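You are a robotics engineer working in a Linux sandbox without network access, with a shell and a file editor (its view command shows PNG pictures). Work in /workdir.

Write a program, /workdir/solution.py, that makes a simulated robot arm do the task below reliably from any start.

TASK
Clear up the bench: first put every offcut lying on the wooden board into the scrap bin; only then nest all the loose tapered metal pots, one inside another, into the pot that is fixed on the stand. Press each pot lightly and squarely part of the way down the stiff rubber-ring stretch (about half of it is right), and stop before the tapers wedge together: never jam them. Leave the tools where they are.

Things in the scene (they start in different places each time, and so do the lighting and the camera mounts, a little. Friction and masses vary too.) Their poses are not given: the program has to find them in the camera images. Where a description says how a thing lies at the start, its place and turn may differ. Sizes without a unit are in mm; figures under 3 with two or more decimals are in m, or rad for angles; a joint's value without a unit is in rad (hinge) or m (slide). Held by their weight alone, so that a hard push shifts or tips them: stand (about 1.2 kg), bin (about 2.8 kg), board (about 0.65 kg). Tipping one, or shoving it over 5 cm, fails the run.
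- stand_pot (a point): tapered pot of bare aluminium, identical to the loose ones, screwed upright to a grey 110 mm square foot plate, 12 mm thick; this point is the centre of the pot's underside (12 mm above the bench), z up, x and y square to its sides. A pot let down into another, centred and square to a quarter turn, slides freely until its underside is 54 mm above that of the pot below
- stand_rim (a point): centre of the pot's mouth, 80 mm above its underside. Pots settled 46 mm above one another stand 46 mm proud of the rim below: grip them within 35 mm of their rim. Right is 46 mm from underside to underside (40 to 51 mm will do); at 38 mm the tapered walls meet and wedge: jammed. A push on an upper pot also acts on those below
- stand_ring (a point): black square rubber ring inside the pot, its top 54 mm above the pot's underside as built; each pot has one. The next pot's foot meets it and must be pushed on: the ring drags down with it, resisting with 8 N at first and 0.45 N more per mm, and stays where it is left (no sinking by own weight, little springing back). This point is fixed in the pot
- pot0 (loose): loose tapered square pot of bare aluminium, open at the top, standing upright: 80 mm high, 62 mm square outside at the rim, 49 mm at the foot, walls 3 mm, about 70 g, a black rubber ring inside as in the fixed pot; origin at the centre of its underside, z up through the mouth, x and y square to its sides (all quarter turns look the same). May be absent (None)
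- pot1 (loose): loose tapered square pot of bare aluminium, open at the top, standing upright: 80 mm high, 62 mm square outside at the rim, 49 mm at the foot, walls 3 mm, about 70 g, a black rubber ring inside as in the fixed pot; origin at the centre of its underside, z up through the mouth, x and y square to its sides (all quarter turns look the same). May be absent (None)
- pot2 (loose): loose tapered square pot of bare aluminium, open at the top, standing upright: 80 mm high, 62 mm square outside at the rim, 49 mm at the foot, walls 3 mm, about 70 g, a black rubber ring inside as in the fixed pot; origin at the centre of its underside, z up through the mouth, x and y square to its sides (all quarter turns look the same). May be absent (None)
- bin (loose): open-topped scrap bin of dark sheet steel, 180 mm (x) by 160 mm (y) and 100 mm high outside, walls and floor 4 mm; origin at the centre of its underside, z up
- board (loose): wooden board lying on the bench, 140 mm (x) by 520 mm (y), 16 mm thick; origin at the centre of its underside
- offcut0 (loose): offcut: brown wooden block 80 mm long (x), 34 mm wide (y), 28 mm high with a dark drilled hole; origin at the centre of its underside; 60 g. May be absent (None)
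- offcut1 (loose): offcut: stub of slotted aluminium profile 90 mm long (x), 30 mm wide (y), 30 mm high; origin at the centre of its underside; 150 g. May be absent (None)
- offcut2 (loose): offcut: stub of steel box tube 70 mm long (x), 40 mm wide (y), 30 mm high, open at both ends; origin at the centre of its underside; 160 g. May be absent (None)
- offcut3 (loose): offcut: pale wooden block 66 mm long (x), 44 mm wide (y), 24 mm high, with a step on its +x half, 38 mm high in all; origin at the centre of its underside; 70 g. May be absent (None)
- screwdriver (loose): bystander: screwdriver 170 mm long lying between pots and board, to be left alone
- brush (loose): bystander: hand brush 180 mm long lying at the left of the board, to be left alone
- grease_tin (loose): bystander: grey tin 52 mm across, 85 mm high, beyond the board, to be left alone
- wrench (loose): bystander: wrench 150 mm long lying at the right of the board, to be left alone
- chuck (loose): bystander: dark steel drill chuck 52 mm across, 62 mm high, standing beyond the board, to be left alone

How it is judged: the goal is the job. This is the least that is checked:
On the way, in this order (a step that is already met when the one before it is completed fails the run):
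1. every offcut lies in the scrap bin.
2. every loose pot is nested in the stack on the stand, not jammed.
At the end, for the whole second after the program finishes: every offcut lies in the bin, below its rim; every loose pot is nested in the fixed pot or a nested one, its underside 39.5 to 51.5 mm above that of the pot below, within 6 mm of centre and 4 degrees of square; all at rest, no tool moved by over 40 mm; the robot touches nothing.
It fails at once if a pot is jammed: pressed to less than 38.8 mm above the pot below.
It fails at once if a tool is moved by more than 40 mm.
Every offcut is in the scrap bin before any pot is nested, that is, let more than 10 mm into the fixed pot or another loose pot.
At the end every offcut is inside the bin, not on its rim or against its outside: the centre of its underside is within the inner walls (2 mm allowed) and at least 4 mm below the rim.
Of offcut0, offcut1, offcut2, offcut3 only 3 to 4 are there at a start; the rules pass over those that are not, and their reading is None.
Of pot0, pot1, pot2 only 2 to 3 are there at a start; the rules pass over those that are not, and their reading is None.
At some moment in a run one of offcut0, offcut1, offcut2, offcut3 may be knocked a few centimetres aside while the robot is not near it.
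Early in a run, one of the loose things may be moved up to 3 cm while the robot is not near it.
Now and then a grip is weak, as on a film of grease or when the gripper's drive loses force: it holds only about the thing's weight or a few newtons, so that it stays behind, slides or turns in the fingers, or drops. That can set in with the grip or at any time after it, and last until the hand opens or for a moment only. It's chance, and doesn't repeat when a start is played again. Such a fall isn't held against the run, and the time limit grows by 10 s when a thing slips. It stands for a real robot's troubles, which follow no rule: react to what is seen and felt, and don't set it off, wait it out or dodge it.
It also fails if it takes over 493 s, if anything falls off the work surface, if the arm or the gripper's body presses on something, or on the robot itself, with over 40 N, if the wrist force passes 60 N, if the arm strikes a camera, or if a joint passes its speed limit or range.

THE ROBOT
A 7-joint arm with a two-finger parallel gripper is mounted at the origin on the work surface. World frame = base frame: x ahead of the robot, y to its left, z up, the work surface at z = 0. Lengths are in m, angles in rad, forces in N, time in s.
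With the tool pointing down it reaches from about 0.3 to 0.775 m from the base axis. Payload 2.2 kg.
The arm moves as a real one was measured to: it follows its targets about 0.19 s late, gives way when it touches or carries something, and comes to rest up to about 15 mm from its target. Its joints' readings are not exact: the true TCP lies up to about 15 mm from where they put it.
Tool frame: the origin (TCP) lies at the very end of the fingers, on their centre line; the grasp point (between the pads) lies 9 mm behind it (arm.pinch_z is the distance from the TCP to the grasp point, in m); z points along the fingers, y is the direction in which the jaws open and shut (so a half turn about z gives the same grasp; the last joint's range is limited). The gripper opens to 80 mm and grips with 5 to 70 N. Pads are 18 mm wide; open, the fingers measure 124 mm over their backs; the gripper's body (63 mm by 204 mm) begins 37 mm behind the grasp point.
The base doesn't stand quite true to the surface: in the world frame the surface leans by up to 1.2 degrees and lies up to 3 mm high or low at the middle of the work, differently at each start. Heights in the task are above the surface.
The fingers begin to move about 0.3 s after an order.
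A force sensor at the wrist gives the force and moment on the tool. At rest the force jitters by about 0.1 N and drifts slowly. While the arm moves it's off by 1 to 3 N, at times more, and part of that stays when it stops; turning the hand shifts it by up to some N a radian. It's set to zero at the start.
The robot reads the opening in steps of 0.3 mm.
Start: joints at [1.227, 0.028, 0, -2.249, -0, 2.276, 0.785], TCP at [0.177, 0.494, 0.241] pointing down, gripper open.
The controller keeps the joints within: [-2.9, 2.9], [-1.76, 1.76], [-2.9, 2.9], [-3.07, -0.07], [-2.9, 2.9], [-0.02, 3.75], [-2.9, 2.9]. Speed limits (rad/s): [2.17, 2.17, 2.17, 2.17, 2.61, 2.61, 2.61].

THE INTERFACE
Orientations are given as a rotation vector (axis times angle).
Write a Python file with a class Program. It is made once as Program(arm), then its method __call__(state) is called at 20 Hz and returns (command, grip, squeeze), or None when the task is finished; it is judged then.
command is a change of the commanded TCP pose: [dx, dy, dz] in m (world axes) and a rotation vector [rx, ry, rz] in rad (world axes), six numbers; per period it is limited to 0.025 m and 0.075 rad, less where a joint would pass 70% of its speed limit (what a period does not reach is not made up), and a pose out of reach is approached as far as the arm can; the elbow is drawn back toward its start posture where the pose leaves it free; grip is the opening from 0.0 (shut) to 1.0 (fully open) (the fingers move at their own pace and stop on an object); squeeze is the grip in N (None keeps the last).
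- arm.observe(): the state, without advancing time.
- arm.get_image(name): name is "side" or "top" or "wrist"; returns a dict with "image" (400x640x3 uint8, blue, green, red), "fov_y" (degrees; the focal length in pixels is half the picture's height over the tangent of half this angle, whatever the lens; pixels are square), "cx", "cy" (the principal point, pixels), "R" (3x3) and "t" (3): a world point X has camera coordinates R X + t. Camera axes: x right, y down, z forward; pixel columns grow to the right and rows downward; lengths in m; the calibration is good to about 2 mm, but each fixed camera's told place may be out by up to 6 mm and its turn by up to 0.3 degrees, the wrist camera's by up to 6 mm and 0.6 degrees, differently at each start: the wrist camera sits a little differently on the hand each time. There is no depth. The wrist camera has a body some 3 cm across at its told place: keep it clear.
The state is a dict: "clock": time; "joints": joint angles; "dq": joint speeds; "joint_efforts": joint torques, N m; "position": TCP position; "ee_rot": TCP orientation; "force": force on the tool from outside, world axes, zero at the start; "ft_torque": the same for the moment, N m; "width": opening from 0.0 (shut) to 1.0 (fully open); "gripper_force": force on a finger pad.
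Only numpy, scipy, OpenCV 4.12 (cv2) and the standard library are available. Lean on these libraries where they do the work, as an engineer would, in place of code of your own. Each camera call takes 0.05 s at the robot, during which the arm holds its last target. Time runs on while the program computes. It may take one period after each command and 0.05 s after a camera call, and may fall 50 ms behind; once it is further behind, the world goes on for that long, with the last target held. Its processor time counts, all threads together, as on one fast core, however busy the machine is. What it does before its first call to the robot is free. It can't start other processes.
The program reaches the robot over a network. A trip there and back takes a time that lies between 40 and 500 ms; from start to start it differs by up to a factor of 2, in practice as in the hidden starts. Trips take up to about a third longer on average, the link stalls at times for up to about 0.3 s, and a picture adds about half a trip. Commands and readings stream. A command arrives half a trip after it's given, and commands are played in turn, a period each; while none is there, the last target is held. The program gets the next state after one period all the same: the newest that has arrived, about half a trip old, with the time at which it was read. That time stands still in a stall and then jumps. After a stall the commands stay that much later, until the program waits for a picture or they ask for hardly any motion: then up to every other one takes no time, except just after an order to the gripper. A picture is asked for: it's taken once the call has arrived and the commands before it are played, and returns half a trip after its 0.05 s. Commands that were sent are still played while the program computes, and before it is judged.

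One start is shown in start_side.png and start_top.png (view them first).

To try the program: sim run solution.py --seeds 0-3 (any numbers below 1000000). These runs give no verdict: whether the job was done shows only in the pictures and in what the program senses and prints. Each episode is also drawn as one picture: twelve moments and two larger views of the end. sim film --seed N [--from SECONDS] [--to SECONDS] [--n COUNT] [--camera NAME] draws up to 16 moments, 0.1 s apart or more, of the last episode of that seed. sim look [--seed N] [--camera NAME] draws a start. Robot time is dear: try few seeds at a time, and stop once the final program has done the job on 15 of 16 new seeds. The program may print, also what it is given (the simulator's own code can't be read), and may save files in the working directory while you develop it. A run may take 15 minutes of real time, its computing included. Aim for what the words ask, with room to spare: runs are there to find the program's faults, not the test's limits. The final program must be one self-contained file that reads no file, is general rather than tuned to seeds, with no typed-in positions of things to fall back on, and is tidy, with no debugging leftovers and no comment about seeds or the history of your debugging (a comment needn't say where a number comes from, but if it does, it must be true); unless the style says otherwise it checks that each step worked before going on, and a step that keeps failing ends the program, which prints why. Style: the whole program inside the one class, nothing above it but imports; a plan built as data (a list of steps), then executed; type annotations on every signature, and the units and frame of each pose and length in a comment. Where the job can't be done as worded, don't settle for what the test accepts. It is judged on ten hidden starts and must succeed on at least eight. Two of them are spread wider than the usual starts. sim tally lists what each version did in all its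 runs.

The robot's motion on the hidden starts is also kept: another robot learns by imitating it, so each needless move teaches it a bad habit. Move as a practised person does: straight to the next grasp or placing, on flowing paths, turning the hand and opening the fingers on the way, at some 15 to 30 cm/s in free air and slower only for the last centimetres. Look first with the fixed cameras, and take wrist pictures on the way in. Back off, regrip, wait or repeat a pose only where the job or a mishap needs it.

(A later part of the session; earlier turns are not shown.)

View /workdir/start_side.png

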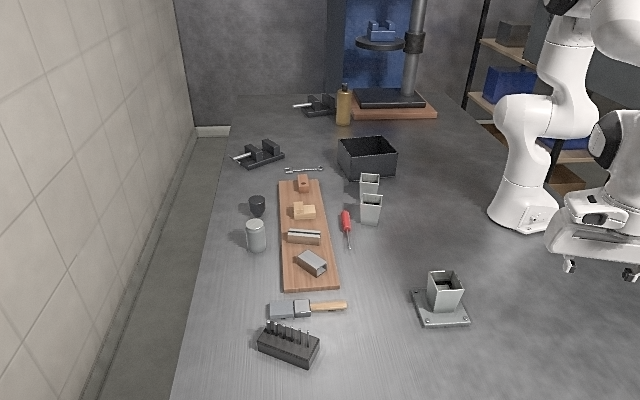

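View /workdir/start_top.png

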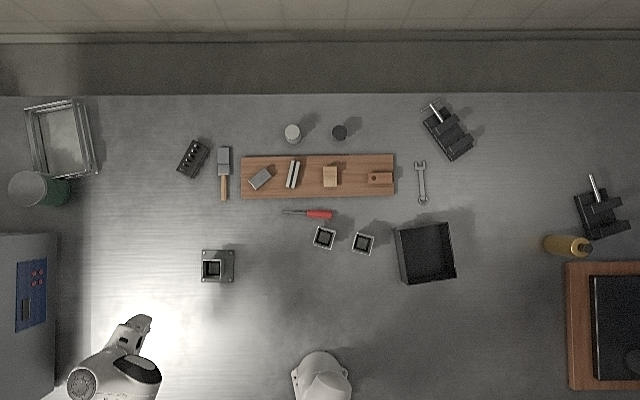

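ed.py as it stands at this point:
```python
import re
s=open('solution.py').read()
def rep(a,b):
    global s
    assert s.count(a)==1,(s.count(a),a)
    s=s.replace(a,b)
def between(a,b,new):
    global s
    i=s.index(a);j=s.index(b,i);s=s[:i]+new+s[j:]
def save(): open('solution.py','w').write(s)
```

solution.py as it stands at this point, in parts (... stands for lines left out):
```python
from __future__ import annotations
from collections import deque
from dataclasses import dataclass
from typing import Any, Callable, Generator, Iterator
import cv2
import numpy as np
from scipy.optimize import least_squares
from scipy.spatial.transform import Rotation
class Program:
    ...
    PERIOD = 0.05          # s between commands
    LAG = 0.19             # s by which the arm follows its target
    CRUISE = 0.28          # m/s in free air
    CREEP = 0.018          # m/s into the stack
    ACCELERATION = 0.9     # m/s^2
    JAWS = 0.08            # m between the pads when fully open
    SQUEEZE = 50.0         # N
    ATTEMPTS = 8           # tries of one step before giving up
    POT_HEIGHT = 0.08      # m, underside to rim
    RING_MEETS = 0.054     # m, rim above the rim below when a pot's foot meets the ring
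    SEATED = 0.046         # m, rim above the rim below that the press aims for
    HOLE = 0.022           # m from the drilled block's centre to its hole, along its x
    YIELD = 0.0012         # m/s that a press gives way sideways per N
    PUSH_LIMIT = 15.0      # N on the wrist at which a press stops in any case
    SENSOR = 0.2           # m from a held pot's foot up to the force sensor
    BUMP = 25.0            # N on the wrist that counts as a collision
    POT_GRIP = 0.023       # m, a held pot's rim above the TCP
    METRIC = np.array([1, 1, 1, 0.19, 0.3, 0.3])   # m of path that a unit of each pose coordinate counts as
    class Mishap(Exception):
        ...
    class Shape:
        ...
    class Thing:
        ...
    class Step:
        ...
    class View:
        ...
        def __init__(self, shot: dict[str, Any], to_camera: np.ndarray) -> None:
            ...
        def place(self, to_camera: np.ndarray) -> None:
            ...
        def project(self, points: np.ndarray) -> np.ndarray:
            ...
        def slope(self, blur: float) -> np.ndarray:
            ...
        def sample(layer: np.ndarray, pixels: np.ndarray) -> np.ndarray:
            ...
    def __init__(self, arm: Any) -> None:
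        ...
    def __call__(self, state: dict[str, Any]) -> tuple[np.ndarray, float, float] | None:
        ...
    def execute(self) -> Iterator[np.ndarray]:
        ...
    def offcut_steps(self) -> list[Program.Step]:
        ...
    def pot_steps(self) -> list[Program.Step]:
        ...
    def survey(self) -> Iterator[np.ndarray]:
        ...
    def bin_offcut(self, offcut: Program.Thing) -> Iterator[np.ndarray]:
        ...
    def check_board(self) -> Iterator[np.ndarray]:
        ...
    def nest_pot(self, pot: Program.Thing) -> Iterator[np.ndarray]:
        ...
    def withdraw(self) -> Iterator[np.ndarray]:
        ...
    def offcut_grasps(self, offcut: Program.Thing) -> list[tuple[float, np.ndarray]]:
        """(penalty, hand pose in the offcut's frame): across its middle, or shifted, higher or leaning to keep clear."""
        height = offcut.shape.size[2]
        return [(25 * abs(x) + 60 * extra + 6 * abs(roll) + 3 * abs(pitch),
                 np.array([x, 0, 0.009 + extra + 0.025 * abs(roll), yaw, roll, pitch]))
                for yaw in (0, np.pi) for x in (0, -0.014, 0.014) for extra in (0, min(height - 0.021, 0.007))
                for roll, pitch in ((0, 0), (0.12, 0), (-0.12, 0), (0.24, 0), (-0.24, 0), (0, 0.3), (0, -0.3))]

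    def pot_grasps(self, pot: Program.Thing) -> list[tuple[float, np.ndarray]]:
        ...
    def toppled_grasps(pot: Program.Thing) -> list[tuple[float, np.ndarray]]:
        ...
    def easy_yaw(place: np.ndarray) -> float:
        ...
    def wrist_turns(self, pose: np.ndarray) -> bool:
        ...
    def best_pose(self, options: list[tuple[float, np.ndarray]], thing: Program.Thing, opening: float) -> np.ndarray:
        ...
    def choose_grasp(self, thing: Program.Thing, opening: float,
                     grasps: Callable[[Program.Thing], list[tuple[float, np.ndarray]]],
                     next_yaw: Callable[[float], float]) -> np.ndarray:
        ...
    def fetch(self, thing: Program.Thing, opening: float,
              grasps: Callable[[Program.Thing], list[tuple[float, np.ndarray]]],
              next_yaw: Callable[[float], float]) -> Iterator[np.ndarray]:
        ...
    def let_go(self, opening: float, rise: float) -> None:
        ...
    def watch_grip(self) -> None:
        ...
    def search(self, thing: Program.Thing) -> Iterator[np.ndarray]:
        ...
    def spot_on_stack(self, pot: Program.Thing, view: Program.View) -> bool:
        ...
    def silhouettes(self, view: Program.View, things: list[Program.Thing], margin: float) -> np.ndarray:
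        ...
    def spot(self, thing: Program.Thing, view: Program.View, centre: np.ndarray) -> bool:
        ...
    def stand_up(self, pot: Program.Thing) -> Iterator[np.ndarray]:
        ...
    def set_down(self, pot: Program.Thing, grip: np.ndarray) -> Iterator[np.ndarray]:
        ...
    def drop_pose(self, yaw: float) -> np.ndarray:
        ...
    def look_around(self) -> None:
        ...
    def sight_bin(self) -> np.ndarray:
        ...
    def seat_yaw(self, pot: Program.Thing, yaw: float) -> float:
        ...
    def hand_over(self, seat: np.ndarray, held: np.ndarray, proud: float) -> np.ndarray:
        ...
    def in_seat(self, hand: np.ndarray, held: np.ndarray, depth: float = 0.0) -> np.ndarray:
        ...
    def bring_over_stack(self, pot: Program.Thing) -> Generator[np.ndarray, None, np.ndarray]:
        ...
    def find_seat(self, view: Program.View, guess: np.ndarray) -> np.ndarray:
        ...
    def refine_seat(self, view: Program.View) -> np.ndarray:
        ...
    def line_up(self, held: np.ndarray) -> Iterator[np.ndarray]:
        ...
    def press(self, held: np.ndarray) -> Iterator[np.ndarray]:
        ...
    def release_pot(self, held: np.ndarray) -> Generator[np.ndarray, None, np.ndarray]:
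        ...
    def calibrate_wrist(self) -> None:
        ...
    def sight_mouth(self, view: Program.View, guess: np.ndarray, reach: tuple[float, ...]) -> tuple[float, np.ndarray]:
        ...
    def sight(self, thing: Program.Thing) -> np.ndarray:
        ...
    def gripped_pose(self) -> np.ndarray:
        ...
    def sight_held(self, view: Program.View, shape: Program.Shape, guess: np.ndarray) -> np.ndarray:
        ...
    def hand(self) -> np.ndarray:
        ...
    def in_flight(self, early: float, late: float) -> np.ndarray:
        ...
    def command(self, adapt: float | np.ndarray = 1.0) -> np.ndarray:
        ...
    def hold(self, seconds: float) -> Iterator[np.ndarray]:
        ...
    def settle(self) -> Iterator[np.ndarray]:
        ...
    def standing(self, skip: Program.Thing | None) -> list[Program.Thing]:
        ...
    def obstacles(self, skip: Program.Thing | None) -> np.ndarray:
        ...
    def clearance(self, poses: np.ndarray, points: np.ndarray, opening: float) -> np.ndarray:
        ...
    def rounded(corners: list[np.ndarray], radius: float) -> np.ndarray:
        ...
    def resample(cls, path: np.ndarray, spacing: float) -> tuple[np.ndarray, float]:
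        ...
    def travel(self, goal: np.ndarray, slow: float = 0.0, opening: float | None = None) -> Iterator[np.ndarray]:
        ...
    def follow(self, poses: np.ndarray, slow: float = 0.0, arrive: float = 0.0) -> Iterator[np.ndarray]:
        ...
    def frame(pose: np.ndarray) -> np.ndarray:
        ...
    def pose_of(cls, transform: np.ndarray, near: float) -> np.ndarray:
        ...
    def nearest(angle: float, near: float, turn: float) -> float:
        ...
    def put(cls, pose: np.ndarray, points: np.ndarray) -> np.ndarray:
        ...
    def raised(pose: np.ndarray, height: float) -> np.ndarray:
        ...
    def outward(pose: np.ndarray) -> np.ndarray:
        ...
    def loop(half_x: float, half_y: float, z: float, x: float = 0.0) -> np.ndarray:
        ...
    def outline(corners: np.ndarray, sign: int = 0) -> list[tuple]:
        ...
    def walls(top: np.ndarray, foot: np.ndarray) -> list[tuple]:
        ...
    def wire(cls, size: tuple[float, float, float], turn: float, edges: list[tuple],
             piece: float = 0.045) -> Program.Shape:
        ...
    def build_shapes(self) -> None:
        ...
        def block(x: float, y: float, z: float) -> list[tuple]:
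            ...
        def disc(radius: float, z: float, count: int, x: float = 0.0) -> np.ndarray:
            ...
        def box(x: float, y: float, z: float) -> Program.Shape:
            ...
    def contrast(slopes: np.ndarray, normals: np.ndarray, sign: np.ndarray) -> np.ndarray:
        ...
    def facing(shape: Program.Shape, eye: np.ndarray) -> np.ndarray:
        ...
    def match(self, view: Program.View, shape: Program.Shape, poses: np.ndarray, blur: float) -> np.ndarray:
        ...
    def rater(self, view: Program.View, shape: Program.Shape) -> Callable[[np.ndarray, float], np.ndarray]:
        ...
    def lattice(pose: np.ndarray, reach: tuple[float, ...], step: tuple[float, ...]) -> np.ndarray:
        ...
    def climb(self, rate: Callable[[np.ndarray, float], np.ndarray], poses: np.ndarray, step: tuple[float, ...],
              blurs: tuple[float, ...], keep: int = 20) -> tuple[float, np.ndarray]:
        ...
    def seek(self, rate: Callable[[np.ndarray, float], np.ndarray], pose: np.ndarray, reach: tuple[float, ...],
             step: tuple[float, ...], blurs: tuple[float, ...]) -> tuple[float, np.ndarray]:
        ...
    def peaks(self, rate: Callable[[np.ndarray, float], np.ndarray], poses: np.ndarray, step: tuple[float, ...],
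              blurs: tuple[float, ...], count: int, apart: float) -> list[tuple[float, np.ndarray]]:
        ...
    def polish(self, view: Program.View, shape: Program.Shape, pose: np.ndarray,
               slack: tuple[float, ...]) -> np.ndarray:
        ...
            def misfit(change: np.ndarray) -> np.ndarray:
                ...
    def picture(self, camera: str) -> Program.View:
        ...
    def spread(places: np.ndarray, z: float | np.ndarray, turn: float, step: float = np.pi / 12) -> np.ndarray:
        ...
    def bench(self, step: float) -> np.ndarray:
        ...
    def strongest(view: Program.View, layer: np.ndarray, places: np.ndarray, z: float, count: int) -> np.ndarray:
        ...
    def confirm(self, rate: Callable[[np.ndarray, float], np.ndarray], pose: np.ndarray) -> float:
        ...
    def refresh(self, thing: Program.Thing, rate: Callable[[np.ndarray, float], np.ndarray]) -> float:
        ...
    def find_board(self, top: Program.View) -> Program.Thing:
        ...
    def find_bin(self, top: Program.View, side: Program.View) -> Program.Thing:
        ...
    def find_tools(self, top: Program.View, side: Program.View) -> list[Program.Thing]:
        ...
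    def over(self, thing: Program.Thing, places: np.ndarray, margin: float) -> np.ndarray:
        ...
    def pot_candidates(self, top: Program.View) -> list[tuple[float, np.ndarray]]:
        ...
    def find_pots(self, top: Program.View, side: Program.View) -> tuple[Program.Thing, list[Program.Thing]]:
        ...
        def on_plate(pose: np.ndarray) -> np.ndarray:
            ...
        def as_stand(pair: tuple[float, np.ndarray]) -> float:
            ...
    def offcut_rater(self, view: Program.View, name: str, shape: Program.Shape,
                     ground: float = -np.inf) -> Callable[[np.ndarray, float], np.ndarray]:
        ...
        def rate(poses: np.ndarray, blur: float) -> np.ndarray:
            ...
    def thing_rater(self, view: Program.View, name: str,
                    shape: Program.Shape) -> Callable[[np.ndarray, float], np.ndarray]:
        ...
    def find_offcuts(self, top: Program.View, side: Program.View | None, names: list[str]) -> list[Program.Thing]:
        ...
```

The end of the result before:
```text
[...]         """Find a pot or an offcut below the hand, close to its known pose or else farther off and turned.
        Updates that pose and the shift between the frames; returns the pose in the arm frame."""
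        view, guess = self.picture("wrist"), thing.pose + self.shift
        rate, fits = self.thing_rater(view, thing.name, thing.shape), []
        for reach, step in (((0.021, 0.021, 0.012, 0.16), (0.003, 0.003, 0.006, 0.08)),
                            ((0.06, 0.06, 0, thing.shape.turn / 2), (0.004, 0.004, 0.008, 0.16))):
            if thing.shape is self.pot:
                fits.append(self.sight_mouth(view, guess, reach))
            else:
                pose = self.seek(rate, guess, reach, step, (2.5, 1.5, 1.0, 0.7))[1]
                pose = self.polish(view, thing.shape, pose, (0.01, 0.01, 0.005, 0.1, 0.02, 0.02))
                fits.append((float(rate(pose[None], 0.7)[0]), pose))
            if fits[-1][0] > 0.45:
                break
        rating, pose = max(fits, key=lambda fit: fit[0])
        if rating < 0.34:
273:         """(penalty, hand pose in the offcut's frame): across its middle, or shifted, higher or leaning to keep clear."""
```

```bash
cd /workdir; python3 - <<'E'
from ed import *
rep("across its middle, or shifted, higher or leaning to keep clear.","across its middle or, to keep clear, shifted or leaning.")
save()
E
awk 'length>120' solution.py; md5sum solution.py; sim run solution.py --seeds 100-103
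```

```text
462d701ff63c3b22dfaf53aeaf2fd7ab  solution.py
seed 100: ran (70.53 s, 1.35 s of it while the program computed)
  peaks (forces smoothed over 0.04 s; joint_speed as a share of its limit): {'wrist_N': 12.81, 'joint_speed': 0.53}
  printed:
    Found 2 loose pots and the profile, stepped block, tube.
      2.5 s  done: survey the bench
     11.6 s  done: bin the stepped block
     18.9 s  done: bin the profile
     27.3 s  done: bin the tube
     28.1 s  done: check that the board is clear
    With pot 2 the stack has grown by 46.0 mm.
     45.6 s  done: nest pot 2
     57.6 s  nest pot 1: its foot caught on the way in
    With pot 1 the stack has grown by 45.3 mm.
     67.9 s  done: nest pot 1
     68.7 s  done: withdraw
seed 101: ran (60.73 s, 1.18 s of it while the program computed)
  peaks (forces smoothed over 0.04 s; joint_speed as a share of its limit): {'wrist_N': 13.2, 'joint_speed': 0.37}
  printed:
    Found 2 loose pots and the drilled block, tube, stepped block.
      2.3 s  done: survey the bench
     11.6 s  done: bin the stepped block
     19.6 s  done: bin the tube
     29.1 s  done: bin the drilled block
     30.0 s  done: check that the board is clear
    With pot 1 the stack has grown by 46.5 mm.
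     44.4 s  done: nest pot 1
    With pot 2 the stack has grown by 46.6 mm.
     58.2 s  done: nest pot 2
     59.0 s  done: withdraw
seed 102: ran (81.27 s, 1.77 s of it while the program computed)
  peaks (forces smoothed over 0.04 s; joint_speed as a share of its limit): {'wrist_N': 13.34, 'joint_speed': 0.42}
  printed:
    Found 3 loose pots and the drilled block, tube, stepped block.
      2.1 s  done: survey the bench
     11.5 s  done: bin the tube
     20.4 s  done: bin the stepped block
     27.1 s  bin the drilled block: it slipped out of the fingers
     35.1 s  done: bin the drilled block
     35.7 s  done: check that the board is clear
    With pot 1 the stack has grown by 45.8 mm.
     49.5 s  done: nest pot 1
    With pot 2 the stack has grown by 46.1 mm.
     63.9 s  done: nest pot 2
    With pot 3 the stack has grown by 46.1 mm.
     78.8 s  done: nest pot 3
     79.6 s  done: withdraw
seed 103: ran (74.27 s, 1.72 s of it while the program computed)
  peaks (forces smoothed over 0.04 s; joint_speed as a share of its limit): {'wrist_N': 13.01, 'joint_speed': 0.35}
  printed:
    Found 3 loose pots and the profile, drilled block, tube.
      2.2 s  done: survey the bench
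     12.5 s  done: bin the tube
     21.7 s  done: bin the drilled block
     28.9 s  done: bin the profile
     29.5 s  done: check that the board is clear
    With pot 1 the stack has grown by 45.7 mm.
     43.4 s  done: nest pot 1
    With pot 3 the stack has grown by 45.9 mm.
     56.8 s  done: nest pot 3
    With pot 2 the stack has grown by 45.4 mm.
     71.8 s  done: nest pot 2
     72.6 s  done: withdraw
seed 100 drawn, picture: /workdir/pics/film_82_100.png
seed 101 drawn, picture: /workdir/pics/film_82_101.png
seed 102 drawn, picture: /workdir/pics/film_82_102.png
seed 103 drawn, picture: /workdir/pics/film_82_103.png
4 run
```

View /workdir/pics/film_82_100.png

View /workdir/pics/film_82_101.png

View /workdir/pics/film_82_102.png

View /workdir/pics/film_82_103.png

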